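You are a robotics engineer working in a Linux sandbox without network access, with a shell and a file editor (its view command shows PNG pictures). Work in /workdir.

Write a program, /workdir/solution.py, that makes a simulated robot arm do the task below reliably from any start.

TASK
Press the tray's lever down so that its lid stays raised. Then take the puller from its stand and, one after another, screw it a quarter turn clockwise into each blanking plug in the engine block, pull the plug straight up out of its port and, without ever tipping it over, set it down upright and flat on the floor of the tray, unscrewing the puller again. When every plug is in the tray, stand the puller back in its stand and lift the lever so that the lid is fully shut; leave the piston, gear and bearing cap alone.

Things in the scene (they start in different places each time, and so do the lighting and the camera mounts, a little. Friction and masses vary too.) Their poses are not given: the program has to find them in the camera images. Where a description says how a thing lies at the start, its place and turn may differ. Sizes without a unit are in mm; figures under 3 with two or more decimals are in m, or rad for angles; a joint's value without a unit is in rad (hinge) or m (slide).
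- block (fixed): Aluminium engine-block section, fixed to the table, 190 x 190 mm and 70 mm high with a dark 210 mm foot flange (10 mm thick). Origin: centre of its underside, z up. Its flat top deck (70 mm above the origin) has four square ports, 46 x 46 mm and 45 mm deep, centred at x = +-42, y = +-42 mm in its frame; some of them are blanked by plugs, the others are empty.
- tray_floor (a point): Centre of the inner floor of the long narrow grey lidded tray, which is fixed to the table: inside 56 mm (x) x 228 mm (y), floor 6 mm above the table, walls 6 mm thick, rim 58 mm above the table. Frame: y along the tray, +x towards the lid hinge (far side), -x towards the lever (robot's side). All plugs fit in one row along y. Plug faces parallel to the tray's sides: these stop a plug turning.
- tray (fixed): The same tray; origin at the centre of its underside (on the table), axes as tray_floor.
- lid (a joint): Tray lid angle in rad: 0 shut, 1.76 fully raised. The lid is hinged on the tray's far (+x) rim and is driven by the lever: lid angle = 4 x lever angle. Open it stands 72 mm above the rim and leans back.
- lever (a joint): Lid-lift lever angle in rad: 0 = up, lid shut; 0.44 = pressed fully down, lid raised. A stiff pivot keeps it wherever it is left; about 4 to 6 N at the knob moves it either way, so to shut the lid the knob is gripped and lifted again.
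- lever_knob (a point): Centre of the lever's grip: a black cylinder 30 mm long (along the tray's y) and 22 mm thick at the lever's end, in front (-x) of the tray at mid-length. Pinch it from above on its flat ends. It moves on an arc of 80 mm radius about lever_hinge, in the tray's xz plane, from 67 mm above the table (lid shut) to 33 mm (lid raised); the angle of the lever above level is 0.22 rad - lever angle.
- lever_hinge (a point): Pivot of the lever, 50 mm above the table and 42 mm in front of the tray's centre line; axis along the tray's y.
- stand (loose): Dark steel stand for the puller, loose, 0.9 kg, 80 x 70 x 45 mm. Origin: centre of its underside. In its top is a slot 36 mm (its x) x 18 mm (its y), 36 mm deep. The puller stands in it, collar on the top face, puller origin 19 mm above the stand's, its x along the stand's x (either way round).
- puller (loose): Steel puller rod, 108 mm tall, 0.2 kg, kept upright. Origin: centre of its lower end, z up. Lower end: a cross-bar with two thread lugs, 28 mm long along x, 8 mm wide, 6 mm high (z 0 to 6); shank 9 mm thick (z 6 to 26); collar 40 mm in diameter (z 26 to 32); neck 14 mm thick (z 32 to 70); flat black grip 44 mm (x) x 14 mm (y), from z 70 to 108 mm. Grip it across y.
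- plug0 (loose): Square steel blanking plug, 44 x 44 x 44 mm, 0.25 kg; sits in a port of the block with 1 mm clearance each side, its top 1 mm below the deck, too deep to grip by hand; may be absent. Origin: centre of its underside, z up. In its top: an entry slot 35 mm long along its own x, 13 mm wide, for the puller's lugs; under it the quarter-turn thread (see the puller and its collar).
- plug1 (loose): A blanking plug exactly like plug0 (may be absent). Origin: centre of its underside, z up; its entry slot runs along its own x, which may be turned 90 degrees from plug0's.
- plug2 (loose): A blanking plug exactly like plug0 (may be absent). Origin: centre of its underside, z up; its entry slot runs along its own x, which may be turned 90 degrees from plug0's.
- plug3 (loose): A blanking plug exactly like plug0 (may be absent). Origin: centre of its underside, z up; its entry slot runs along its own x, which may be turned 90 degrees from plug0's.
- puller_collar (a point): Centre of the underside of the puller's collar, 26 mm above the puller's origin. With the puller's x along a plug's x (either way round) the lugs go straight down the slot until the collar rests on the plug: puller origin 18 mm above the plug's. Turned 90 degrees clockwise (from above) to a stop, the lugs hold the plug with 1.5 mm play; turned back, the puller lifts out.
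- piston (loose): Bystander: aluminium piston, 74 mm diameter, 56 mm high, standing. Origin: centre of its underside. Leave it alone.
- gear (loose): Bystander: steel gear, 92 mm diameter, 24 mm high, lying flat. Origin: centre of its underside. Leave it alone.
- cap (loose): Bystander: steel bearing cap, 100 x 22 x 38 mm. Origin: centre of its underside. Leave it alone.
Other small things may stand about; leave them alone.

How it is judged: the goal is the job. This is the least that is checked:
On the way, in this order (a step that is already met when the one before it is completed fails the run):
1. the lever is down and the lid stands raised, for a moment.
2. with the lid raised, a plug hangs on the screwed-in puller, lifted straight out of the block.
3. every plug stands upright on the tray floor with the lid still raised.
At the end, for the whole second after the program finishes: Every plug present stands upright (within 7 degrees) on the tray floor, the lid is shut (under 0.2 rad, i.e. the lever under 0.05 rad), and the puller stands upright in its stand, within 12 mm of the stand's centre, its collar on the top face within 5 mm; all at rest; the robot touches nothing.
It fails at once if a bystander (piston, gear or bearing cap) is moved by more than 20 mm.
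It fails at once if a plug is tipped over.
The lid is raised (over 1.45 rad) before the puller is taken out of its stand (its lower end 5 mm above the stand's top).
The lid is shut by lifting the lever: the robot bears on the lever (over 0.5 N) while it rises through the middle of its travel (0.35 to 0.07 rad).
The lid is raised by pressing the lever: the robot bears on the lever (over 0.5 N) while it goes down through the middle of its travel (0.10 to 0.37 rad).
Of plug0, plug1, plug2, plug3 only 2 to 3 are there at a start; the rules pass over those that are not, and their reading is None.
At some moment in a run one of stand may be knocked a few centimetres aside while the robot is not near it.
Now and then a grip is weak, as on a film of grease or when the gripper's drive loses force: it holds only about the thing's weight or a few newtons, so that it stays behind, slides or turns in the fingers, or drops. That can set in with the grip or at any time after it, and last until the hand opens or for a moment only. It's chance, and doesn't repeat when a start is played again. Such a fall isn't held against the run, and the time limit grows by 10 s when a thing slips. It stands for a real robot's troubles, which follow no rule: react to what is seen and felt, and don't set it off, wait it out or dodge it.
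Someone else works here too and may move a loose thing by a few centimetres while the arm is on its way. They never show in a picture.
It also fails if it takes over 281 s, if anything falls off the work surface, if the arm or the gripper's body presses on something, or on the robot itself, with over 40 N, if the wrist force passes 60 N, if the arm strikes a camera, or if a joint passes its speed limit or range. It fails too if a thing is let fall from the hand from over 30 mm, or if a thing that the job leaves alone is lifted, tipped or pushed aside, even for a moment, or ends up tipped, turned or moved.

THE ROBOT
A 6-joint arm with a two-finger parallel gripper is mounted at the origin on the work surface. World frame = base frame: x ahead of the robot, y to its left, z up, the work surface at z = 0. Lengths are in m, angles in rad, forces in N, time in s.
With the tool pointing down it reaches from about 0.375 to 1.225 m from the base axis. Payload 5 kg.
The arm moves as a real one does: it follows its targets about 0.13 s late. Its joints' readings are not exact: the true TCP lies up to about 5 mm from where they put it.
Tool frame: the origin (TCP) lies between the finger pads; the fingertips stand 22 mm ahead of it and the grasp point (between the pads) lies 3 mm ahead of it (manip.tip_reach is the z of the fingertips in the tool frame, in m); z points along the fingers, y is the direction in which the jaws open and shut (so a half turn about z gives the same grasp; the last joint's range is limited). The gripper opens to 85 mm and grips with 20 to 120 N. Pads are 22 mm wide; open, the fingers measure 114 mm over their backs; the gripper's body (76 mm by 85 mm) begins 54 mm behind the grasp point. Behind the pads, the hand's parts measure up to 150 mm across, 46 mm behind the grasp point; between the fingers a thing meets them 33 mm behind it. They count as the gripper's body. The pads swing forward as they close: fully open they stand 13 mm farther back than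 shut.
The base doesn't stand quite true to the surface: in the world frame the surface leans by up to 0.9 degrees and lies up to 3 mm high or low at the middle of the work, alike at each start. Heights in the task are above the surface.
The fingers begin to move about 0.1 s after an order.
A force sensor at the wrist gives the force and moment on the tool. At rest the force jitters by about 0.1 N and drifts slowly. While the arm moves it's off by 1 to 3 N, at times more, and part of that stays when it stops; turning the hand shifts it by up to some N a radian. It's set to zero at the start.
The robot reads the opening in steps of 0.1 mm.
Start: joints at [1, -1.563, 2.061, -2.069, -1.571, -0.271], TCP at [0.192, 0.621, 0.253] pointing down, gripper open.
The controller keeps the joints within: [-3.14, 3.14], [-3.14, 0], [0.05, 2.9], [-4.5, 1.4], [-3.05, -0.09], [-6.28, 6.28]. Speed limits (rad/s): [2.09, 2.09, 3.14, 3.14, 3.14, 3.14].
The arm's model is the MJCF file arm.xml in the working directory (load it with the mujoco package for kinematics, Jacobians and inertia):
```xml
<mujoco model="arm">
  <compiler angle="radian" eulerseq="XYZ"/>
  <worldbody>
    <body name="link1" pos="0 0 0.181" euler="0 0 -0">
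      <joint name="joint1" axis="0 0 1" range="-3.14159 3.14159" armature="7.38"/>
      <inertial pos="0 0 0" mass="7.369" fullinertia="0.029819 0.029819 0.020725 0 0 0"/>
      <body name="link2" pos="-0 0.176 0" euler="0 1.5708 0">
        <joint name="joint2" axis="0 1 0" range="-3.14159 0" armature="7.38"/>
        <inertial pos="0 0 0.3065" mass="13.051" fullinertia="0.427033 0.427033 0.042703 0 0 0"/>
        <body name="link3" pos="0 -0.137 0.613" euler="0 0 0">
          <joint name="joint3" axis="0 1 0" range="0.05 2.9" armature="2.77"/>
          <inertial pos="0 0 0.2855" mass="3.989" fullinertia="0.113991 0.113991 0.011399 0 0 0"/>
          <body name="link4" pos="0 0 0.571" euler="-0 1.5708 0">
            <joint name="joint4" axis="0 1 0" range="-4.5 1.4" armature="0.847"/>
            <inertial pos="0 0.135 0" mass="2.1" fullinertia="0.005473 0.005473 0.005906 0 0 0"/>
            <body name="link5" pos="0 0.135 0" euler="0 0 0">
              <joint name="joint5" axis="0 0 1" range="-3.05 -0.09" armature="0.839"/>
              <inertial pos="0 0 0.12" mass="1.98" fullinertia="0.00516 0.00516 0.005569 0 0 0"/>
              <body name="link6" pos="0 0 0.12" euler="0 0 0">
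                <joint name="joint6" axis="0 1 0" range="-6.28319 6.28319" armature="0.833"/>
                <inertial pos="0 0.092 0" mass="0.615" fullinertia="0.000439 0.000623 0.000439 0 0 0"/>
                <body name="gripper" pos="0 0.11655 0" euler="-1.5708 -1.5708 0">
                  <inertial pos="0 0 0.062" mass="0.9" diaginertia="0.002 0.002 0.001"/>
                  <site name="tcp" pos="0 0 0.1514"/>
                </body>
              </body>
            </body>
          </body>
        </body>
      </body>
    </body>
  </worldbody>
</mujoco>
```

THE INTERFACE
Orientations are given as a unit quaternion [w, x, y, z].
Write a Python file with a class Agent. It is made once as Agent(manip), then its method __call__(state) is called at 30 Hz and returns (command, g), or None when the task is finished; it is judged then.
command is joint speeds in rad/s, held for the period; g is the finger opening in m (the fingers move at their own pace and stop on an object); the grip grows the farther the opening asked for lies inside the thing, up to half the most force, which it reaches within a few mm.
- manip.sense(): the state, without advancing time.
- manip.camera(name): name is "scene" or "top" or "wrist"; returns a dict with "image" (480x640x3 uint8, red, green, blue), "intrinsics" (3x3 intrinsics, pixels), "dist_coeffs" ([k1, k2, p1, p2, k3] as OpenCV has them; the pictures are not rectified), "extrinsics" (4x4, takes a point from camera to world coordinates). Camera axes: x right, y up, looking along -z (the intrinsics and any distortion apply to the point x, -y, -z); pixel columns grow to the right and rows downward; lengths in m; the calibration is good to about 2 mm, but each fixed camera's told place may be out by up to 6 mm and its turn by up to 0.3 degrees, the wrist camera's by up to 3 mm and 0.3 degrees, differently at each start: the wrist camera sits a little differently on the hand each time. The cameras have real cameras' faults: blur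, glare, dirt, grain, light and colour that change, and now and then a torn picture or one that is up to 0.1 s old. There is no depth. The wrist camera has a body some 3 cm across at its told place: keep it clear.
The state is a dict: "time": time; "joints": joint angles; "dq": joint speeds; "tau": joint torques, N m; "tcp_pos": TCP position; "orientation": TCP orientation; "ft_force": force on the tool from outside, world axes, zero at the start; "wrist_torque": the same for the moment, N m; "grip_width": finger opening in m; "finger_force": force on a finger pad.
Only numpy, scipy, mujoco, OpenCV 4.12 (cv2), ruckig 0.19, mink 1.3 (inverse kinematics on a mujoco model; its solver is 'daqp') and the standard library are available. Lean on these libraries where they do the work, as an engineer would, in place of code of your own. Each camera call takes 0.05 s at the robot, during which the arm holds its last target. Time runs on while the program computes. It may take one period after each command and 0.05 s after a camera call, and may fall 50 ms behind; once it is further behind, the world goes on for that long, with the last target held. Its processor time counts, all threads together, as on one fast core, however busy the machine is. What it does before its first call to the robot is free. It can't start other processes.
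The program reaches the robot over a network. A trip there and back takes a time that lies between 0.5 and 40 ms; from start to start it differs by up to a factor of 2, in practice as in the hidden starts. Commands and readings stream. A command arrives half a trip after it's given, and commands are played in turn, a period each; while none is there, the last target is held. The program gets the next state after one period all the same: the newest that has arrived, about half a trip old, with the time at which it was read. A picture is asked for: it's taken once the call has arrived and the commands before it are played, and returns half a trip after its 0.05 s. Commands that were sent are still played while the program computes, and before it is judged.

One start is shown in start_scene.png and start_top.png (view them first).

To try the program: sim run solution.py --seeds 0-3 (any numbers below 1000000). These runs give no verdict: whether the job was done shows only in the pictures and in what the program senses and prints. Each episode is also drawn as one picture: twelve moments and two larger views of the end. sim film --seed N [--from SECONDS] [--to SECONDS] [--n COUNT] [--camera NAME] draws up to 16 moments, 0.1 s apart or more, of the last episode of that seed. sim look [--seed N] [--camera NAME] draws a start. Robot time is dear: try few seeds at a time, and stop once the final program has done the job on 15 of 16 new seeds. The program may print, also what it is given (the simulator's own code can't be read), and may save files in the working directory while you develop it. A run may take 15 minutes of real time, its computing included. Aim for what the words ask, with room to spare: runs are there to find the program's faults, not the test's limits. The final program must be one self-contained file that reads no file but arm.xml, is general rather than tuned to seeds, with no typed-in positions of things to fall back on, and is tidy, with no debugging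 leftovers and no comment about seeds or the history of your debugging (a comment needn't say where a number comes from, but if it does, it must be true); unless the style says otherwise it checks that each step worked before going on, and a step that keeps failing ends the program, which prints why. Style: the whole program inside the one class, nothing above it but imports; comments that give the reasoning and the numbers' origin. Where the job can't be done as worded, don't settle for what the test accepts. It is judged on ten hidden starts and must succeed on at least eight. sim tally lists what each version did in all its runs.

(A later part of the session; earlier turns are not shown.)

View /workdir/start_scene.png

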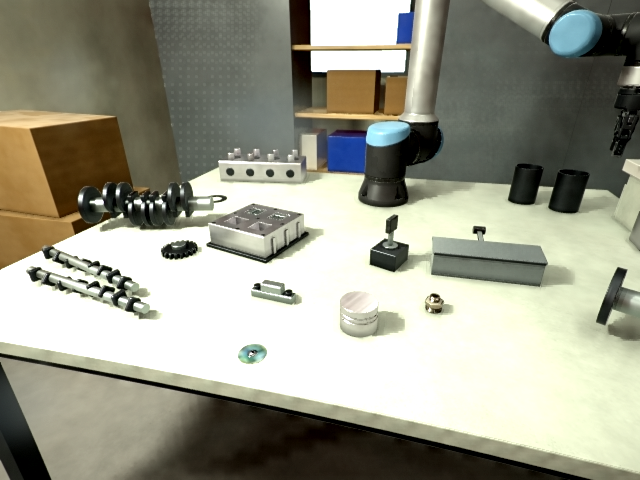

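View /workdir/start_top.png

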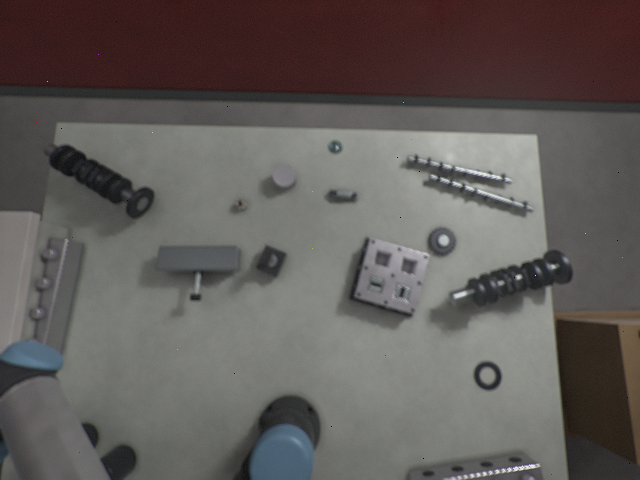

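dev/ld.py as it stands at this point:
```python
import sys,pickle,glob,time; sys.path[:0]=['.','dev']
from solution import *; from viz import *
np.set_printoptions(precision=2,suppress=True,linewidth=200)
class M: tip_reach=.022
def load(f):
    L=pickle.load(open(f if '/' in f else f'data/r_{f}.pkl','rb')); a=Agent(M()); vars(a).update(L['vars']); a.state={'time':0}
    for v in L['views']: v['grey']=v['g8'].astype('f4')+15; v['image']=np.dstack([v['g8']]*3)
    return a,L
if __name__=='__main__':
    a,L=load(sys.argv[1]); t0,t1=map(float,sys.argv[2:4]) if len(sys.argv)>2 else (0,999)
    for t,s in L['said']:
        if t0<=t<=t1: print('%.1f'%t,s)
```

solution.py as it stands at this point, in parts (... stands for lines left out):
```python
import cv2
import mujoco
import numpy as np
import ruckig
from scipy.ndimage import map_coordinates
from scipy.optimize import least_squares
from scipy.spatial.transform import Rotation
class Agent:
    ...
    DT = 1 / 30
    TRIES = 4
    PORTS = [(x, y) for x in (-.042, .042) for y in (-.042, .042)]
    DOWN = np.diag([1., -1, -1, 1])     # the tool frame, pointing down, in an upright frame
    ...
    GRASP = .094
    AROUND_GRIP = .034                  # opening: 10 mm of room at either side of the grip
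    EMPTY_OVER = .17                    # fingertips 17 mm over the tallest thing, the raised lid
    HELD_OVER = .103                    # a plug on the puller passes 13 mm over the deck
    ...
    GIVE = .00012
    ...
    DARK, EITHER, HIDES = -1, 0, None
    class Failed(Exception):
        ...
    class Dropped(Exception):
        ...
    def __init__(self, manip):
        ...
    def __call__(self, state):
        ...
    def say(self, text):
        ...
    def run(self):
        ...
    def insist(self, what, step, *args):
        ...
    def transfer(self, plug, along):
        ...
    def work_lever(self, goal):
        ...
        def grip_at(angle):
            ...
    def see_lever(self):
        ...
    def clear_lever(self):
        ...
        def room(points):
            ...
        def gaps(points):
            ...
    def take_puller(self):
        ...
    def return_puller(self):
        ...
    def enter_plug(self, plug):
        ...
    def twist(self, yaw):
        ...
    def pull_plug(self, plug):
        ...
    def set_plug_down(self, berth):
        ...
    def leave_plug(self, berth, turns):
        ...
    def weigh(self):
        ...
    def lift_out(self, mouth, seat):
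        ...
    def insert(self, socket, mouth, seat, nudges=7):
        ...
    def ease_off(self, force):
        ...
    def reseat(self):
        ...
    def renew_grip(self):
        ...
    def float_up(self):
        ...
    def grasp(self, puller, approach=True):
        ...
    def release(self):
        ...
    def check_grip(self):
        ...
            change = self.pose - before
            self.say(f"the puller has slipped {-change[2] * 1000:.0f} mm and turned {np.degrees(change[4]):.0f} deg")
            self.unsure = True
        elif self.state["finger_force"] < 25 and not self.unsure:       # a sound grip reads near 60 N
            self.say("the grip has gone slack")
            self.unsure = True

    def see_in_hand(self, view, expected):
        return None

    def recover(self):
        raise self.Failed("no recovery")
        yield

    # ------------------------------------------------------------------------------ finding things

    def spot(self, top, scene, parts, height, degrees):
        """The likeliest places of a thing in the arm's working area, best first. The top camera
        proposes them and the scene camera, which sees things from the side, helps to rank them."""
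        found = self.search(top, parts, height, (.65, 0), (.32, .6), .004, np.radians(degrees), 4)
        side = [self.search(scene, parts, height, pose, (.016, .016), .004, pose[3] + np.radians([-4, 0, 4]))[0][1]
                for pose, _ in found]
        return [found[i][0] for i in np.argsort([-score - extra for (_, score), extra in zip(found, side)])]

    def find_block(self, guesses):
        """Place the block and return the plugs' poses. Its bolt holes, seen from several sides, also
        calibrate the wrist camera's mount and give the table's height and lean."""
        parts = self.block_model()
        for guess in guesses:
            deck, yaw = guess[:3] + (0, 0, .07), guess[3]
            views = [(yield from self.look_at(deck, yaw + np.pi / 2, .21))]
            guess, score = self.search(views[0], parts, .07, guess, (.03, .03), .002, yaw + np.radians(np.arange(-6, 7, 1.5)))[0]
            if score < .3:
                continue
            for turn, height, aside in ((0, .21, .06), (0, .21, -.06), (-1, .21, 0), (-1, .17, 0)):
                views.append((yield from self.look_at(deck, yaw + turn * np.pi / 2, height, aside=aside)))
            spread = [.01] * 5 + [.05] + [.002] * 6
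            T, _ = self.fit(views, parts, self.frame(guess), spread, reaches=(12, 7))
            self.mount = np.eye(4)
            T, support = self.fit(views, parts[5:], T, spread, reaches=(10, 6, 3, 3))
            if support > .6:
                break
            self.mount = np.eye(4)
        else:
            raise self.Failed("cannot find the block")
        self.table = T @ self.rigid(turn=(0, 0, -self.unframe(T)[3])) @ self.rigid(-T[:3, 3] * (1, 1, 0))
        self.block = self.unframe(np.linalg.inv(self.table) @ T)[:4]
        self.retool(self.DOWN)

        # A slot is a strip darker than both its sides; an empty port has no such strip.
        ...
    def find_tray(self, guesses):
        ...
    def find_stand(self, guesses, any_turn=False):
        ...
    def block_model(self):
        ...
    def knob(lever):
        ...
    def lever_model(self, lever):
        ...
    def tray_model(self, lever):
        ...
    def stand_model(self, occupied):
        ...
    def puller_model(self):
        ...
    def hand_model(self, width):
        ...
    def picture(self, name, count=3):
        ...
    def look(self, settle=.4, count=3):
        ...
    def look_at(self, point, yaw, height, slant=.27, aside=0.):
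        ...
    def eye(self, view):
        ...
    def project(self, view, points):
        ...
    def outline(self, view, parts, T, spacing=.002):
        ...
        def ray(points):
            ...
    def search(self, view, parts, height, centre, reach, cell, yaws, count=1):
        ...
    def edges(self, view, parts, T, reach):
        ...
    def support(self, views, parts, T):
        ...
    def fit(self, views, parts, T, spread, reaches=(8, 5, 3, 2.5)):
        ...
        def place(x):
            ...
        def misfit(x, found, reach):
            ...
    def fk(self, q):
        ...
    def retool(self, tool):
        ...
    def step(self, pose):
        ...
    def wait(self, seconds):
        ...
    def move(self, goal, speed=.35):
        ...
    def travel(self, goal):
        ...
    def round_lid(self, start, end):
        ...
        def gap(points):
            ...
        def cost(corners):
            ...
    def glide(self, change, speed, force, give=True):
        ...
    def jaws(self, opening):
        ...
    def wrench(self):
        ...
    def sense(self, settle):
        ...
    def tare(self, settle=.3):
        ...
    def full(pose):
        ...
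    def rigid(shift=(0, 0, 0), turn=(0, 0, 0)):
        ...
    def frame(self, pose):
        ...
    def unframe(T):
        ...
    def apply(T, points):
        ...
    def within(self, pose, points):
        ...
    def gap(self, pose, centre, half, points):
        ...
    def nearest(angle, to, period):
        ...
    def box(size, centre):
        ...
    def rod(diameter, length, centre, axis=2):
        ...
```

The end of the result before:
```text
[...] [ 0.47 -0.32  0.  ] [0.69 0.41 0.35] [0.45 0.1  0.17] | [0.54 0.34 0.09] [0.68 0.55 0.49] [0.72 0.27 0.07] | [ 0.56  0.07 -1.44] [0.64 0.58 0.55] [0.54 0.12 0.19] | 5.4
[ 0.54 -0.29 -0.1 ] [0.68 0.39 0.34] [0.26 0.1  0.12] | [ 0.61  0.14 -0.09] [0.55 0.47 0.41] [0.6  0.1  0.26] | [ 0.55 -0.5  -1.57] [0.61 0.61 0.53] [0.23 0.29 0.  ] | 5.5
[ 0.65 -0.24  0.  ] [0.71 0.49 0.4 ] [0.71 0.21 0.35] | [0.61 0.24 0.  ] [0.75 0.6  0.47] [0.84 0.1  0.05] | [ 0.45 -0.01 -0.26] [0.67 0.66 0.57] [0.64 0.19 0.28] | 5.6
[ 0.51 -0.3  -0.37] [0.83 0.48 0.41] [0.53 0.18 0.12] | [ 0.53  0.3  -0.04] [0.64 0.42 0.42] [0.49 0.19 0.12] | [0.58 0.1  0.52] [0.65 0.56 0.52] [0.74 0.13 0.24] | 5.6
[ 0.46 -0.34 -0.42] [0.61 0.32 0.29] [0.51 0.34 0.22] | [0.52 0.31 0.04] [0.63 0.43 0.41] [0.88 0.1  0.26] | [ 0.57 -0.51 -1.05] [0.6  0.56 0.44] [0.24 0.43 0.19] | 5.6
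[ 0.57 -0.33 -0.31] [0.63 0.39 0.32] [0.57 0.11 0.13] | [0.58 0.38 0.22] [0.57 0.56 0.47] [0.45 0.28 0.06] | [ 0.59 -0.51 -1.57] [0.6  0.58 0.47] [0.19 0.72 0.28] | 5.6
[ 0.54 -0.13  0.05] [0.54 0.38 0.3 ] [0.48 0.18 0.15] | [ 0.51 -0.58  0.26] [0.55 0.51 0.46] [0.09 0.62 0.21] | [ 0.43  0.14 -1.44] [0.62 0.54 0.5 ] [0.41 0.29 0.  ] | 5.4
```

```bash
cd /workdir; cat > dev/h1.py <<'E'

Logged = Agent
class Agent(Logged):
    cnt=0
    def twist(s, yaw):
        ok = yield from Logged.twist(s, yaw)
        s.cnt+=1
        if s.cnt in (1,2):
            seated=s.pose[:4].copy(); yield from s.release(); yield from s.jaws(.0155); p0=s.pose.copy()
            for dx,dz,pi in ((0,0,0),(0,3,0),(0,-3,0),(0,7,0),(0,14,0),(0,24,0),(0,2,4),(0,2,-4),(3,5,0),(0,8,10),(0,8,-10),(2,15,-20),(0,15,20)):
                yield from s.move(p0+(dx*1e-3*np.cos(p0[3]),dx*1e-3*np.sin(p0[3]),dz*1e-3,0,np.radians(pi)*(1 if s.cnt==1 or abs(pi)<5 else .5),0),.05)
                s.tag=('hand',seated); yield from s.look(.3,1); s.tag=None
            yield from s.move(p0,.05); yield from s.grasp(seated,False); yield from s.float_up()
        return ok
E
cat solution.py dev/log.py dev/h1.py > dev/a2.py; time sim run dev/a2.py --seeds 4-5
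```

```text
seed 4: ran (179.42 s, 5.73 s of it while the program computed)
  peaks (forces smoothed over 0.04 s; joint_speed as a share of its limit): {'wrist_N': 23.11, 'joint_speed': 0.59}
  printed:
      13.5 s  the block holds 3 plugs
      24.0 s  sliding the stand away from the lever
      44.8 s  the lid is raised
     105.4 s  plug 1 of 3 stands in the tray
     128.4 s  plug 2 of 3 stands in the tray
     150.8 s  plug 3 of 3 stands in the tray
     163.1 s  the puller stands in its stand
     177.8 s  the lid is shut
     177.8 s  done
    data/r_20982227.pkl
seed 5: ran (155.75 s, 5.62 s of it while the program computed)
  peaks (forces smoothed over 0.04 s; joint_speed as a share of its limit): {'wrist_N': 25.71, 'joint_speed': 0.71}; upsets: ['stand knocked at 22.8 s']
  printed:
      14.0 s  the block holds 2 plugs
      32.2 s  the lid is raised
      67.2 s  the plug does not come with the puller
      70.1 s  renewing the grip
     101.3 s  plug 1 of 2 stands in the tray
     128.0 s  plug 2 of 2 stands in the tray
     142.7 s  the puller stands in its stand
     154.1 s  the lid is shut
     154.1 s  done
    data/r_20947821.pkl
seed 4 drawn, picture: /workdir/pics/film_22_4.png
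seed 5 drawn, picture: /workdir/pics/film_22_5.png
2 run

real	4m20.944s
user	0m0.029s
sys	0m0.014s
```

```bash
cd /workdir; python dev/ld.py 20982227; python dev/ld.py 20947821; python -c "
import sys; sys.path.insert(0,'dev'); from ld import *
a,L=load('20982227'); b,K=load('20947821'); plot(L['trace0'],[(24,45)],'m0.png'); plot(K['trace0'],[(40,72)],'m1.png')
cv2.imwrite('m.png',np.vstack([cv2.imread('m0.png'),cv2.imread('m1.png')]))"
```

View /workdir/m.png

View /workdir/pics/film_22_4.png

```text
13.5    # fit find_block v[2, 3, 4, 5, 6] [ 488.99 -162.55    0.49] [-6.7  -0.21  0.07] 0.78
13.5    # fit find_block v[2, 3, 4, 5, 6] [ 489.41 -162.68    0.95] [-6.69  0.02 -0.  ] 0.96
13.5 the block holds 3 plugs
15.7    # fit find_stand v[7] [491.85 118.89   0.  ] [-17.84   0.     0.  ] 0.66
17.4    # fit find_stand v[7, 8] [491.3  118.74  -1.14] [-17.74   0.     0.  ] 0.71
17.4    # fit find_stand v[7, 8] [490.97 118.75  17.86] [-17.61   0.     0.  ] 0.56
20.9    # fit find_tray v[9, 10] [659.05 139.94  -0.  ] [1.54 0.   0.  ] 0.71
20.9    # fit find_tray v[9, 10] [659.22 139.9   -2.32] [1.56 0.   0.  ] 0.76
20.9    # fit find_tray v[9, 10] [659.07 139.87  -4.26] [1.55 0.   0.  ] 0.69
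22.5    # fit find_stand v[11] [491.36 118.85   0.  ] [-17.42   0.     0.  ] 0.84
24.0    # fit find_stand v[11, 12] [491.11 118.73  -1.62] [-17.72   0.     0.  ] 0.85
24.0    # fit find_stand v[11, 12] [490.86 118.62  17.38] [-16.36   0.     0.  ] 0.81
24.0 sliding the stand away from the lever
31.9    # fit find_stand v[13] [447.15 119.98   0.  ] [-13.41   0.     0.  ] 0.66
33.4    # fit find_stand v[13, 14] [447.08 119.96  -1.11] [-13.66   0.     0.  ] 0.67
33.4    # fit find_stand v[13, 14] [444.75 119.74  17.89] [-15.36   0.     0.  ] 0.79
40.9    # touch at [539.14 136.07  35.69] v=0.003 F=[-9.63 -2.65 21.1 ]
44.8    # fit see_lever v[15, 16] [659.07 140.27  -1.32] [1.6 0.  0. ] 0.84
44.8 the lid is raised
46.5    # fit find_stand v[17] [447.3  119.93   0.  ] [-13.51   0.     0.  ] 0.68
48.0    # fit find_stand v[17, 18] [447.07 119.91  -1.  ] [-13.68   0.     0.  ] 0.67
48.0    # fit find_stand v[17, 18] [444.78 119.66  18.  ] [-14.89   0.     0.  ] 0.77
49.8    # fit take_puller v[19] [447.14 119.36  -1.  ] [-13.47   0.     0.  ] 0.61
60.3    # touch at [ 452.59 -116.07   42.83] v=0.005 F=[-2.79  1.95  9.69]
87.1    # touch at [657.12 210.24  22.68] v=0.005 F=[-2.7  -0.71 10.21]
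105.4 plug 1 of 3 stands in the tray
111.0    # touch at [ 526.23 -209.29   44.5 ] v=0.005 F=[-2.59  1.75  9.15]
123.2    # touch at [659.07 140.27  23.84] v=0.005 F=[-1.98 -0.2   9.21]
128.4 plug 2 of 3 stands in the tray
134.0    # touch at [ 536.02 -125.86   44.17] v=0.005 F=[-2.68  2.12  9.2 ]
145.7    # touch at [661.02  70.3   24.01] v=0.005 F=[-3.18 -0.33 10.77]
150.8 plug 3 of 3 stands in the tray
152.4    # fit find_stand v[71] [447.55 119.85   0.  ] [-13.76   0.     0.  ] 0.97
153.8    # fit find_stand v[71, 72] [447.41 119.72  -0.68] [-13.64   0.     0.  ] 0.96
158.7    # touch at [447.41 119.72  19.82] v=0.005 F=[-4.79 -0.89 12.39]
161.6    # fit find_stand v[75] [446.96 120.     0.  ] [-13.48   0.     0.  ] 0.81
163.1    # fit find_stand v[75, 76] [447.14 119.75  -1.35] [-13.48   0.     0.  ] 0.81
163.1    # fit find_stand v[75, 76] [447.5  119.97  17.65] [-12.98   0.     0.  ] 0.76
163.1 the puller stands in its stand
164.4    # fit find_stand v[77] [447.31 120.02   0.  ] [-13.9   0.    0. ] 0.80
165.9    # fit find_stand v[77, 78] [447.3  119.75  -1.55] [-13.63   0.     0.  ] 0.81
165.9    # fit find_stand v[77, 78] [447.5  120.02  17.45] [-13.68   0.     0.  ] 0.77
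177.8 the lid is shut
177.8 done
14.0    # fit find_block v[2, 3, 4, 5, 6] [ 515.59 -177.28    2.34] [-11.76  -0.24  -0.27] 0.83
14.0    # fit find_block v[2, 3, 4, 5, 6] [ 515.57 -177.26    1.88] [-11.88  -0.07  -0.15] 0.97
14.0 the block holds 2 plugs
16.2    # fit find_stand v[7] [622.85  12.92   0.  ] [26.49  0.    0.  ] 0.82
18.0    # fit find_stand v[7, 8] [622.68  12.78  -1.81] [26.42  0.    0.  ] 0.83
18.0    # fit find_stand v[7, 8] [622.71  12.83  17.19] [26.62  0.    0.  ] 0.77
21.0    # fit find_tray v[9, 10] [568.   209.71   1.09] [-3.83  0.    0.  ] 0.78
21.0    # fit find_tray v[9, 10] [568.23 209.71  -1.05] [-3.83  0.    0.  ] 0.81
21.0    # fit find_tray v[9, 10] [568.22 209.72  -3.19] [-3.8  0.   0. ] 0.72
28.3    # touch at [448.13 216.9   37.06] v=0.003 F=[-9.53 -3.46 20.99]
32.2    # fit see_lever v[11, 12] [568.36 209.94  -0.25] [-3.84  0.    0.  ] 0.85
32.2 the lid is raised
33.9    # fit find_stand v[13] [647.5    6.23   0.  ] [26.49  0.    0.  ] 0.72
35.3    # fit find_stand v[13, 14] [647.64   5.78  -2.15] [26.52  0.    0.  ] 0.79
35.3    # fit find_stand v[13, 14] [647.8    5.91  16.85] [27.29  0.    0.  ] 0.65
38.7    # fit take_puller v[15] [647.41   5.64  -2.15] [26.4  0.   0. ] 0.80
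49.1    # touch at [ 465.83 -209.71   42.  ] v=0.005 F=[-3.85  4.07 13.37]
67.2 the plug does not come with the puller
70.1 renewing the grip
82.9    # touch at [573.05 279.79  19.92] v=0.005 F=[-2.71 -1.15 10.06]
101.3 plug 1 of 2 stands in the tray
108.8    # touch at [ 548.03 -227.     40.  ] v=0.005 F=[-2.67  1.07  7.65]
122.7    # touch at [568.36 209.94  20.75] v=0.005 F=[-2.5  -0.25 10.17]
128.0 plug 2 of 2 stands in the tray
130.9    # fit find_stand v[61] [647.47   6.68   0.  ] [26.59  0.    0.  ] 0.90
132.4    # fit find_stand v[61, 62] [647.16   6.46  -2.38] [26.55  0.    0.  ] 0.94
138.2    # touch at [647.16   6.46  15.29] v=0.005 F=[-4.03  0.18  9.56]
141.2    # fit find_stand v[65] [646.89   6.43   0.  ] [26.74  0.    0.  ] 0.79
142.7    # fit find_stand v[65, 66] [646.89   6.43  -1.42] [26.57  0.    0.  ] 0.79
142.7    # fit find_stand v[65, 66] [646.49   6.64  17.58] [26.48  0.    0.  ] 0.76
142.7 the puller stands in its stand
154.1 the lid is shut
154.1 done
```

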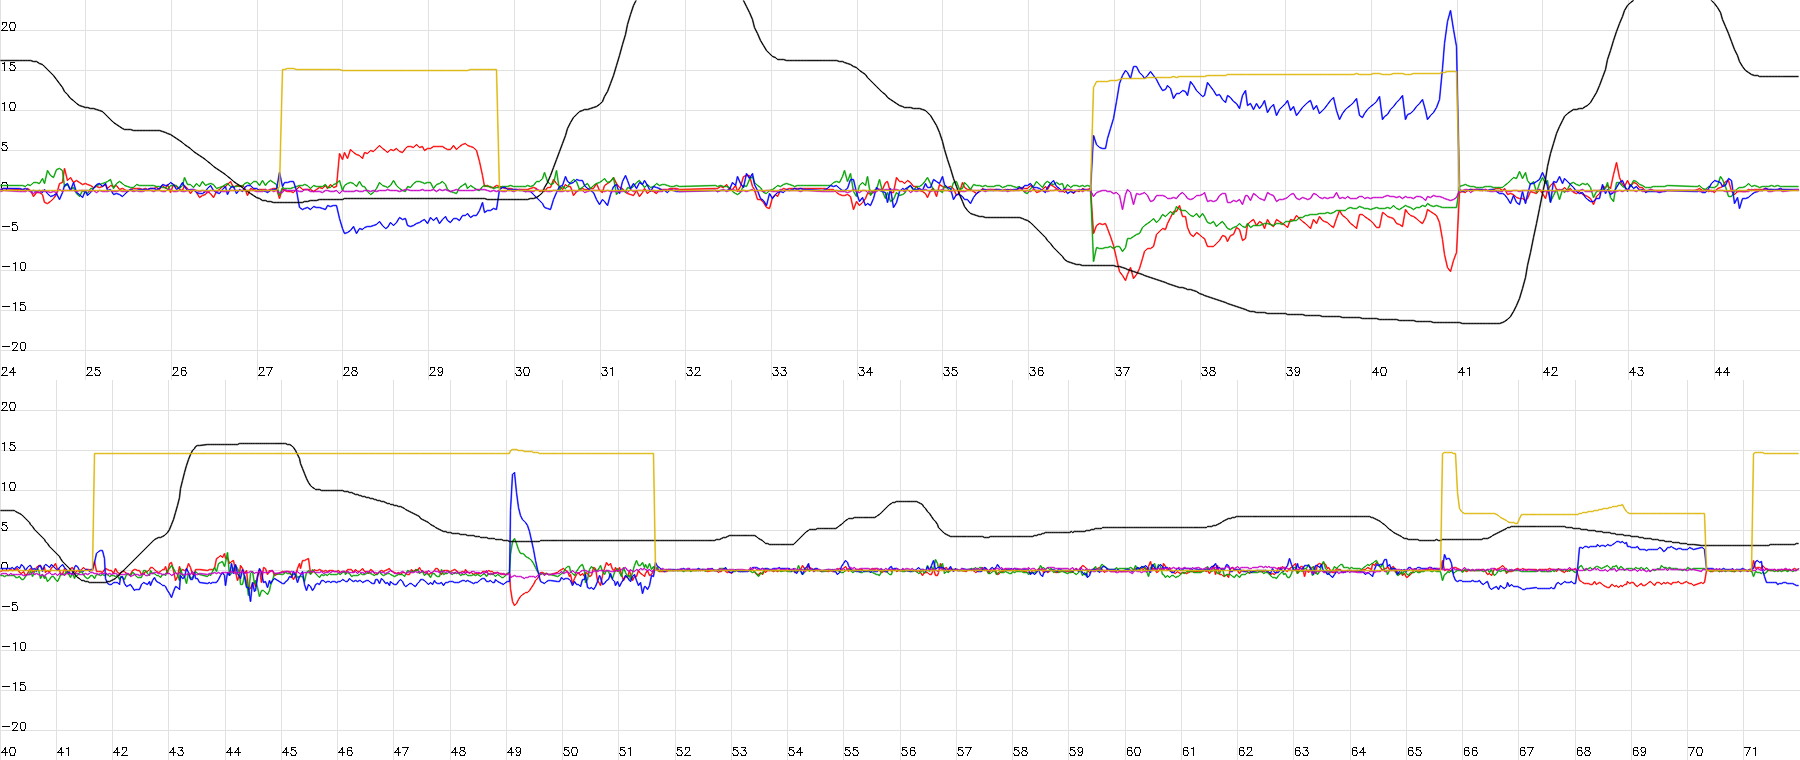

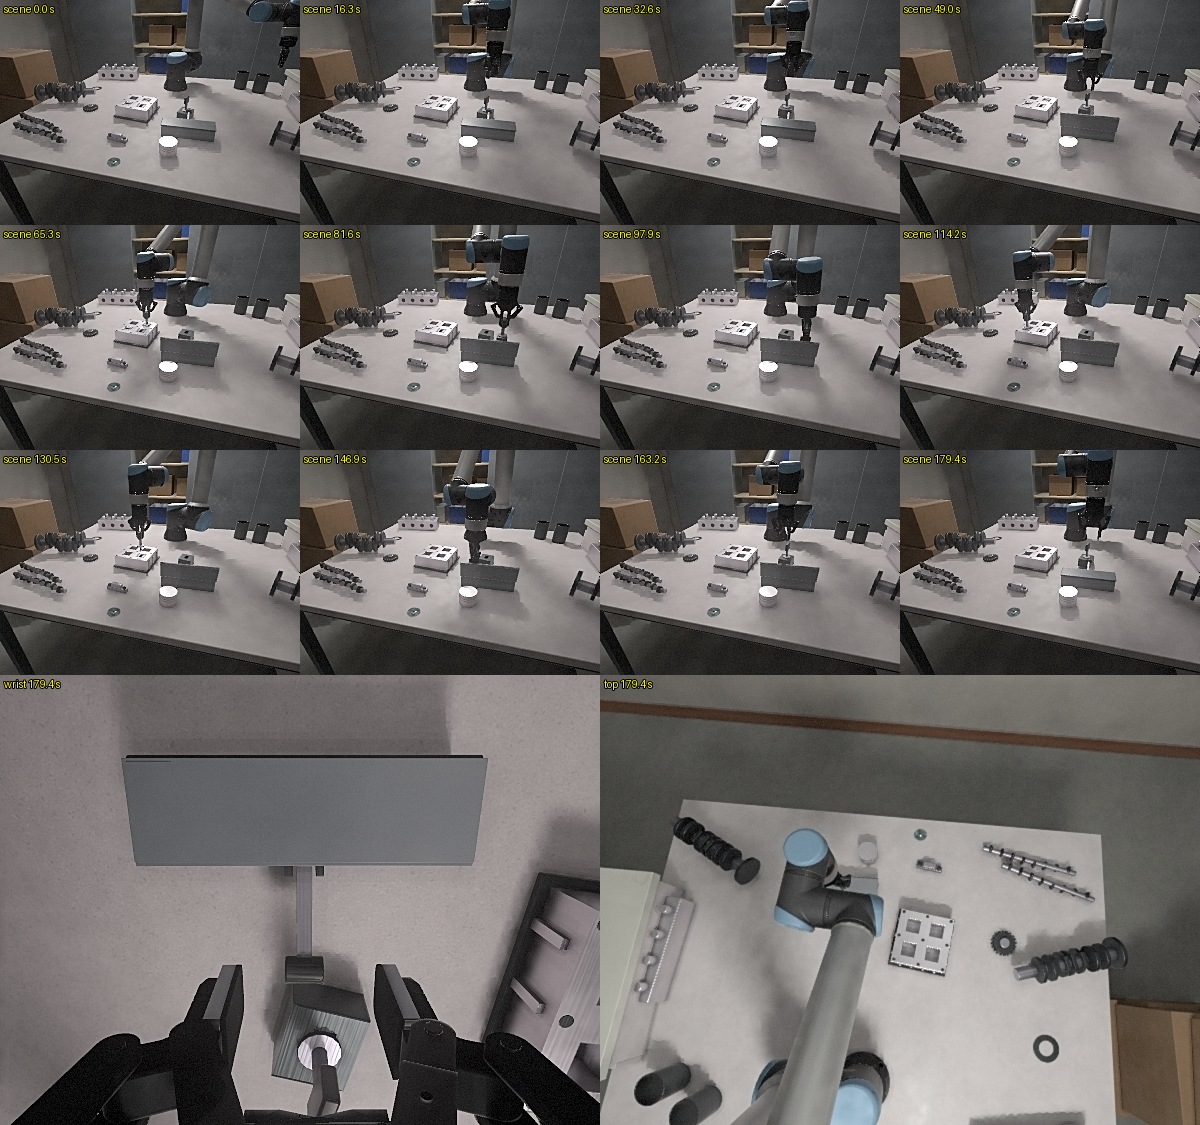

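```bash
cd /workdir; python - <<'E'
s=open('solution.py').read()
s=s.replace('''    def see_in_hand(self, view, expected):
        return None
''','''    def see_in_hand(self, view, expected):
        """The puller's frame if it is seen to be elsewhere than expected, otherwise None. Between
        flat pads it can only slide along them and turn about their normal."""
        pivot = self.rigid((0, 0, self.GRASP))
        collar, grip = [(corners - pivot[:3, 3], shade) for corners, shade in self.puller_model()]
        nominal = np.linalg.inv(self.table) @ view["hand"] @ self.DOWN
        points, tangents, shade, part = self.outline(view, [collar, grip], nominal, .0015)
        # Three groups of points have an equal say: the collar, and the grip's near and far edges.
        group = np.where(part == 0, 0, np.where(points[:, 0] > 0, 1, 2))
        useful = (part == 0) | (abs(tangents[:, 1]) > .7)
        points, tangents, shade, group = points[useful], tangents[useful], shade[useful], group[useful]
        share = 1 / (3 * np.bincount(group)[group])
        uv = self.project(view, self.apply(nominal, points))
        d = self.project(view, self.apply(nominal, points + 1e-4 * tangents)) - uv
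        normal = np.c_[-d[:, 1], d[:, 0]] / np.linalg.norm(d, axis=1)[:, None]
        slopes = np.dstack(np.gradient(np.log(view["grey"]))[::-1])
        slopes = cv2.GaussianBlur(slopes, (0, 0), 1.)

        def score(slips):
            x, z, pitch = slips.T[..., None]
            c, s = np.cos(pitch), np.sin(pitch)
            moved = np.stack([c * points[:, 0] + s * points[:, 2] + x, points[:, 1] + 0 * x,
                              c * points[:, 2] - s * points[:, 0] + z], -1)
            g = cv2.remap(slopes, self.project(view, self.apply(nominal, moved)).astype("f4"), None, cv2.INTER_LINEAR)
            across = (g * normal).sum(-1)
            across = np.where(shade == self.EITHER, abs(across), np.maximum(across, 0))
            return across ** 2 / ((g * g).sum(-1) + .02 ** 2) * across / (across + .02) @ share

        def best(centre, reach, step):
            axes = [np.arange(c - r, c + r + s / 2, s) for c, r, s in zip(centre, reach, step)]
            slips = np.stack(np.meshgrid(*axes), -1).reshape(-1, 3)
            scores = score(slips)
            return slips[scores.argmax()], scores.max()

        was = self.unframe(np.linalg.inv(nominal) @ expected @ pivot)[[0, 2, 4]]
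        self.dbg = (was, best(was, (.0015, .002, .025), (.0005, .0005, .005)), best((0, -.014, 0), (.006, .022, .4), (.0015, .001, .016)), score)
        return None
''')
open('solution.py','w').write(s)
E
cat > dev/t6.py <<'E'
from ld import *
ims=[]
for r in ('20982227','20947821'):
    a,L=load(r)
    for v in L['views']:
        if not v['wrist']: continue
        hand=np.linalg.inv(a.table)@v['hand']
        if v['tag']: true=a.frame(v['tag'][1]-(0,0,.0007,0))
        elif v['holding'] and len(v['screens'])==4: true=hand@np.linalg.inv(v['tool'])
        else: continue
        t=time.time(); a.see_in_hand(v,true); was,loc,glo,sc=a.dbg; k=np.array([1e3,1e3,57.3])
        print(round(v['time']),'T' if v['tag'] else ' ',was*k,'loc',(loc[0]-was)*k,'%.2f'%loc[1],'glo',(glo[0]-was)*k,'%.2f'%glo[1], 'nom %.2f'%(a.see_in_hand(v,hand@np.linalg.inv(a.rigid((0,0,.094))@a.DOWN)) or a.dbg[1][1]),'%.2f'%(time.time()-t))
        if v['tag']: ims.append(draw(a,v,[(a.puller_model(),true)],1)[180:,250:400])
sheet(ims,13)
E
python dev/t6.py
```

View /workdir/m.png

```text
55   [-0.  0.  0.] loc [-1.5 -1.5  0. ] 0.58 glo [-3.   -3.   -1.83] 0.60 nom 0.58 2.07
56   [-0. -0.  0.] loc [ 0.5 -0.5  0. ] 0.57 glo [-0.   -1.   -0.92] 0.56 nom 0.57 1.07
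61   [0. 0. 0.] loc [1.   0.   0.86] 0.57 glo [1.5  1.   0.92] 0.57 nom 0.57 1.64
64 T [ 0.02 -0.7  -0.  ] loc [ 0.5  -1.    1.15] 0.57 glo [-0.02 -1.3   0.92] 0.57 nom 0.58 0.92
64 T [ 0.03 -3.69 -0.01] loc [-0.5  -2.    0.57] 0.57 glo [-0.03 -1.31  0.92] 0.57 nom 0.44 2.41
65 T [ 0.01  2.3  -0.  ] loc [ 1.   -0.5   1.43] 0.58 glo [ 1.49 -0.3   1.84] 0.57 nom 0.58 1.19
66 T [ 0.03 -7.69 -0.01] loc [-1. -2.  0.] 0.60 glo [-1.53 -3.31  0.01] 0.60 nom 0.42 0.85
66 T [  0.03 -14.69  -0.01] loc [-1.   -2.    0.29] 0.62 glo [-3.03 -5.31 -0.91] 0.63 nom 0.35 3.95
67 T [  0.03 -24.69  -0.01] loc [-1.   -2.    0.29] 0.62 glo [-3.03 -5.31 -0.91] 0.67 nom 0.19 1.08
68 T [ 0.19 -2.7  -4.  ] loc [1.5  0.5  1.43] 0.48 glo [-4.69 -5.3  -2.42] 0.59 nom 0.43 2.40
69 T [-0.15 -2.69  3.99] loc [-1. -2. -0.] 0.58 glo [-2.85 -4.31 -1.24] 0.63 nom 0.39 1.20
70 T [-2.99 -5.7   0.  ] loc [ 1.   -0.5   1.43] 0.58 glo [-0.01 -1.3   0.91] 0.57 nom 0.46 2.28
71 T [  1.52  -8.56 -10.  ] loc [-1.5  -0.5  -1.15] 0.51 glo [-4.52 -4.44 -3.75] 0.63 nom 0.28 1.55
72 T [-1.47 -8.56  9.99] loc [ 0.   -2.    0.86] 0.43 glo [-0.03 11.56 12.02] 0.51 nom 0.34 0.97
73 T [ -7.21 -14.06  19.99] loc [ 1.5  -1.5  -1.43] 0.55 glo [10.21  8.06 -0.74] 0.64 nom 0.36 1.24
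75 T [  5.37 -14.74 -20.  ] loc [-1.5   0.5  -1.43] 0.55 glo [-3.87 -3.26 -2.92] 0.66 nom 0.28 1.11
78   [0. 0. 0.] loc [ 1.   -0.5   0.86] 0.59 glo [-0. -2.  0.] 0.59 nom 0.59 1.82
80   [ 0. -0.  0.] loc [-0.   -2.    0.29] 0.59 glo [-0. -2.  0.] 0.59 nom 0.59 1.22
82   [-0. -0.  0.] loc [ 1.   -0.5   0.57] 0.62 glo [1.5  0.   0.92] 0.62 nom 0.62 1.84
88   [0. 0. 0.] loc [ 0.   -2.    0.29] 0.58 glo [-1.5 -4.   0. ] 0.59 nom 0.58 1.05
90 T [ 0.  -0.7 -0. ] loc [-0.5  -2.   -0.57] 0.72 glo [-1.5  -3.3  -0.91] 0.73 nom 0.70 1.42
91 T [ 0.  -3.7 -0. ] loc [-0.5  -2.   -0.29] 0.72 glo [-3.   -5.3  -1.83] 0.75 nom 0.47 1.16
92 T [ 0.   2.3 -0. ] loc [-0.5  -2.   -0.57] 0.71 glo [-1.5  -3.3  -0.91] 0.73 nom 0.73 1.94
93 T [ 0.  -7.7 -0. ] loc [-0.5  -2.   -0.29] 0.72 glo [-3.   -5.3  -1.83] 0.76 nom 0.46 1.04
93 T [  0.  -14.7  -0. ] loc [-0.5 -2.   0. ] 0.71 glo [-3.   -5.3  -1.83] 0.77 nom 0.18 1.28
94 T [  0.   -24.69  -0.  ] loc [-0.5 -2.   0. ] 0.72 glo [-3.   -5.31 -1.83] 0.77 nom 0.22 1.02
95 T [ 0.18 -2.7  -4.  ] loc [-1.5  -2.   -1.43] 0.68 glo [-3.18 -4.3  -2.42] 0.74 nom 0.41 1.91
96 T [-0.16 -2.69  3.99] loc [-0.5  -2.   -0.29] 0.69 glo [-2.84 -5.31 -1.24] 0.75 nom 0.44 1.08
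97 T [-3.02 -5.7   0.01] loc [-0.5  -2.   -0.57] 0.72 glo [-2.98 -5.3  -1.84] 0.74 nom 0.45 1.14
98 T [ 0.74 -8.67 -5.  ] loc [-1.5  -2.   -1.43] 0.68 glo [-3.74 -5.33 -3.26] 0.74 nom 0.13 1.32
99 T [-0.73 -8.66  4.99] loc [ 0.   -2.    0.57] 0.68 glo [-3.77 -6.34 -2.24] 0.74 nom 0.38 1.13
100 T [ -4.66 -15.08   9.99] loc [ 0.   -2.    0.29] 0.65 glo [-1.34 -3.92  0.09] 0.69 nom 0.32 2.42
101 T [  2.7  -15.46  -9.99] loc [-1.5  -2.   -1.43] 0.71 glo [-4.2  -5.54 -3.76] 0.77 nom 0.14 1.15
104   [0. 0. 0.] loc [-0.5  -2.   -1.43] 0.74 glo [-3.   -5.   -2.75] 0.78 nom 0.74 2.13
105   [ 0. -0.  0.] loc [-0.   -2.    0.29] 0.61 glo [-3.   -5.   -3.67] 0.65 nom 0.61 1.10
107   [-0.  0.  0.] loc [ 0.5  -2.   -0.57] 0.59 glo [ 1.5 -1.   0. ] 0.58 nom 0.59 2.16
112   [0. 0. 0.] loc [ 1.   -2.    0.86] 0.64 glo [ 1.5  -1.    0.92] 0.63 nom 0.64 1.03
115   [0. 0. 0.] loc [ 0.5  -2.    0.57] 0.59 glo [-0.   -3.    0.92] 0.58 nom 0.59 1.88
116   [-0. -0.  0.] loc [ 0.5  -2.    0.57] 0.59 glo [ 0.   -3.    0.92] 0.58 nom 0.59 0.88
118   [0. 0. 0.] loc [ 1.   -1.5   0.86] 0.63 glo [-0. -3.  0.] 0.62 nom 0.63 0.96
124   [0. 0. 0.] loc [ 1.   -2.    1.15] 0.54 glo [-3.   -6.   -1.83] 0.62 nom 0.54 2.93
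127   [-0. -0.  0.] loc [ 0.5 -2.   0. ] 0.70 glo [-3.   -6.   -2.75] 0.77 nom 0.70 0.94
128   [-0. -0.  0.] loc [ 0. -2.  0.] 0.62 glo [-3.   -5.   -3.67] 0.66 nom 0.62 2.59
130   [0. 0. 0.] loc [ 0.5 -2.   0. ] 0.57 glo [-0. -3.  0.] 0.56 nom 0.57 0.91
135   [-0.  0.  0.] loc [ 0.5  -2.    1.15] 0.58 glo [-0.   -3.    0.92] 0.58 nom 0.58 0.87
138   [0. 0. 0.] loc [ 1.5  -1.5   1.15] 0.62 glo [3.   1.   1.83] 0.63 nom 0.62 1.42
139   [-0. -0.  0.] loc [ 1.5  -1.    0.86] 0.65 glo [3.   0.   2.75] 0.66 nom 0.65 0.79
141   [ 0. -0.  0.] loc [-0.   -2.    0.86] 0.68 glo [-1.5 -4.   0. ] 0.73 nom 0.68 2.61
146   [-0.  0.  0.] loc [ 0.   -2.    0.57] 0.69 glo [-3.   -6.   -0.92] 0.73 nom 0.69 0.99
149   [0. 0. 0.] loc [ 1.   -2.    0.86] 0.55 glo [-3.   -6.   -1.83] 0.59 nom 0.55 0.79
151   [-0.  0.  0.] loc [ 1.   -1.5   0.86] 0.52 glo [ 1.5  -1.    0.92] 0.51 nom 0.52 2.23
155   [0. 0. 0.] loc [ 0.5  -2.   -0.57] 0.65 glo [-0.   -2.   -1.83] 0.64 nom 0.65 0.82
159   [-0. -0.  0.] loc [ 0.   -2.   -0.29] 0.75 glo [-1.5  -4.   -0.92] 0.77 nom 0.75 1.08
44   [0. 0. 0.] loc [ 1.    1.   -1.15] 0.69 glo [ 1.5   2.   -0.92] 0.68 nom 0.69 0.79
45   [0. 0. 0.] loc [-0.    0.   -1.43] 0.57 glo [-0.    0.   -1.83] 0.56 nom 0.57 0.78
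50   [-0. -0.  0.] loc [-0.5  -1.   -0.57] 0.70 glo [-0.    0.   -0.92] 0.69 nom 0.70 0.80
53 T [ 0.  -0.7  0. ] loc [-1.5  -2.   -0.57] 0.72 glo [-1.5 -2.3 -0. ] 0.71 nom 0.72 0.78
53 T [ 0.01 -3.7   0.  ] loc [-1.5  -2.   -0.57] 0.73 glo [-1.51 -2.3  -0.  ] 0.73 nom 0.66 0.81
54 T [0.   2.29 0.  ] loc [-1.   -1.5  -0.29] 0.70 glo [-0.   -0.29  0.91] 0.69 nom 0.70 0.91
55 T [ 0.01 -7.69  0.  ] loc [-1.5  -2.   -0.57] 0.75 glo [-1.51 -2.31 -0.92] 0.74 nom 0.41 0.90
55 T [  0.01 -14.7    0.  ] loc [-1.5  -2.   -0.57] 0.76 glo [-3.01 -4.3  -1.83] 0.76 nom 0.20 0.92
56 T [  0.01 -24.69   0.  ] loc [-1.   -2.    0.29] 0.76 glo [-3.01 -5.31 -0.92] 0.76 nom 0.27 0.88
57 T [ 0.18 -2.7  -3.99] loc [-1.5  -1.   -0.57] 0.63 glo [-3.18 -3.3  -2.43] 0.66 nom 0.55 0.78
58 T [-0.16 -2.7   3.99] loc [-1.5  -2.   -0.57] 0.72 glo [-1.34 -2.3  -0.33] 0.72 nom 0.53 0.76
59 T [-3.01 -5.7   0.01] loc [-1.   -1.5  -0.29] 0.72 glo [-1.49 -2.3  -0.93] 0.72 nom 0.57 0.79
60 T [ 1.49 -8.56 -9.99] loc [-1.5  -1.   -0.86] 0.71 glo [-2.99 -3.44 -1.93] 0.73 nom 0.14 1.13
61 T [-1.48 -8.57  9.99] loc [-0.5  -1.5   0.57] 0.54 glo [-1.52 -3.43  0.09] 0.54 nom 0.21 1.07
62 T [ -7.22 -14.07  20.  ] loc [-1.5   2.    1.43] 0.47 glo [ 7.22  6.07 -1.66] 0.59 nom 0.25 0.81
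64 T [  5.34 -14.75 -19.99] loc [-1.5  -1.   -1.15] 0.74 glo [-2.34 -2.25 -2.01] 0.75 nom 0.13 0.75
67   [0. 0. 0.] loc [ 1.5  -2.   -0.29] 0.44 glo [ -1.5  -10.    -0.92] 0.77 nom 0.44 0.71
70   [0. 0. 0.] loc [-0.5  1.5  0. ] 0.72 glo [-0.  2.  0.] 0.71 nom 0.72 0.92
73   [ 0. -0.  0.] loc [-0.5  1.5  0. ] 0.72 glo [-0.    2.    0.92] 0.71 nom 0.72 0.89
75   [0. 0. 0.] loc [-0.    2.    0.29] 0.70 glo [-0.  2.  0.] 0.70 nom 0.70 0.78
77   [0. 0. 0.] loc [-1.5   1.   -1.43] 0.61 glo [-1.5   1.   -1.83] 0.60 nom 0.61 0.75
83   [0. 0. 0.] loc [-1.    1.5  -0.57] 0.74 glo [-1.5   1.   -0.92] 0.74 nom 0.74 1.01
86 T [-0.  -0.7  0. ] loc [-0.    2.   -0.86] 0.61 glo [-1.5   0.7  -1.84] 0.61 nom 0.61 1.10
87 T [ 0.  -3.7  0. ] loc [-0.5   1.5  -1.15] 0.65 glo [-1.5   0.7  -1.84] 0.64 nom 0.64 1.06
88 T [-0.01  2.3   0.  ] loc [ 0.5   2.   -0.29] 0.60 glo [-1.49  0.7  -1.84] 0.60 nom 0.51 1.09
88 T [ 0.   -7.69  0.  ] loc [-1.    1.   -1.43] 0.68 glo [-1.5   0.69 -1.83] 0.67 nom 0.42 1.04
89 T [  0.  -14.7   0. ] loc [-1.5   0.   -1.43] 0.71 glo [-1.5   0.7  -1.84] 0.71 nom 0.26 1.01
90 T [  0.   -24.69   0.  ] loc [-1.5   0.   -1.43] 0.70 glo [-3.   -2.31 -2.75] 0.71 nom 0.38 1.03
91 T [ 0.16 -2.7  -3.99] loc [-1.5   1.5  -1.43] 0.60 glo [-3.16 -0.3  -3.35] 0.66 nom 0.51 0.97
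92 T [-0.17 -2.7   3.99] loc [-1.    0.5  -1.43] 0.69 glo [-2.83 -1.3  -3.08] 0.68 nom 0.67 0.88
93 T [-3.02 -5.7   0.01] loc [-1.    1.   -1.43] 0.62 glo [-1.48  0.7  -1.85] 0.62 nom 0.62 0.98
93 T [ 0.74 -8.66 -4.99] loc [-1.5   1.5  -1.43] 0.61 glo [-3.74 -1.34 -3.26] 0.65 nom 0.23 1.06
95 T [-0.74 -8.67  5.  ] loc [-1.5  -0.5  -1.43] 0.66 glo [-2.26 -1.33 -2.25] 0.67 nom 0.35 0.89
95 T [ -4.67 -15.11  10.  ] loc [-1.   -1.   -1.43] 0.64 glo [-1.33 -0.89 -1.75] 0.63 nom 0.32 0.89
97 T [  2.7  -15.45  -9.99] loc [-1.5   2.   -1.43] 0.65 glo [-4.2  -1.55 -3.77] 0.70 nom 0.40 0.85
100   [-0.  0.  0.] loc [ 0.    1.5  -1.15] 0.68 glo [ 0.    1.   -0.92] 0.67 nom 0.68 0.89
101   [0. 0. 0.] loc [ 0.5   2.   -1.43] 0.62 glo [ 1.5   3.   -0.92] 0.62 nom 0.62 0.80
104   [ 0. -0.  0.] loc [-1.5   0.5  -1.43] 0.62 glo [-1.5   1.   -2.75] 0.61 nom 0.62 0.71
109   [0. 0. 0.] loc [-1.5   0.   -1.15] 0.58 glo [-1.5   0.   -0.92] 0.58 nom 0.58 0.93
112   [-0.  0.  0.] loc [-0.5   1.   -1.43] 0.67 glo [ 0.    2.   -0.92] 0.66 nom 0.67 1.01
114   [0. 0. 0.] loc [-0.    1.5  -1.15] 0.63 glo [-0.    2.   -1.83] 0.63 nom 0.63 0.85
117   [ 0. -0.  0.] loc [ 0.5   2.   -0.86] 0.64 glo [1.5 3.  0. ] 0.63 nom 0.64 0.79
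123   [ 0. -0.  0.] loc [-1.    0.5  -1.43] 0.71 glo [-1.5   0.   -1.83] 0.70 nom 0.71 0.84
126   [ 0. -0.  0.] loc [-1.5  -0.5  -0.86] 0.62 glo [-3.   -2.   -1.83] 0.62 nom 0.62 0.92
128   [0. 0. 0.] loc [-1.    1.   -0.57] 0.84 glo [-1.5   0.   -0.92] 0.83 nom 0.84 0.97
134   [-0. -0.  0.] loc [ 0.5   2.   -1.43] 0.63 glo [3. 5. 0.] 0.67 nom 0.63 0.97
139   [0. 0. 0.] loc [-0.    1.5  -1.43] 0.73 glo [-0.    2.   -1.83] 0.72 nom 0.73 1.05
```

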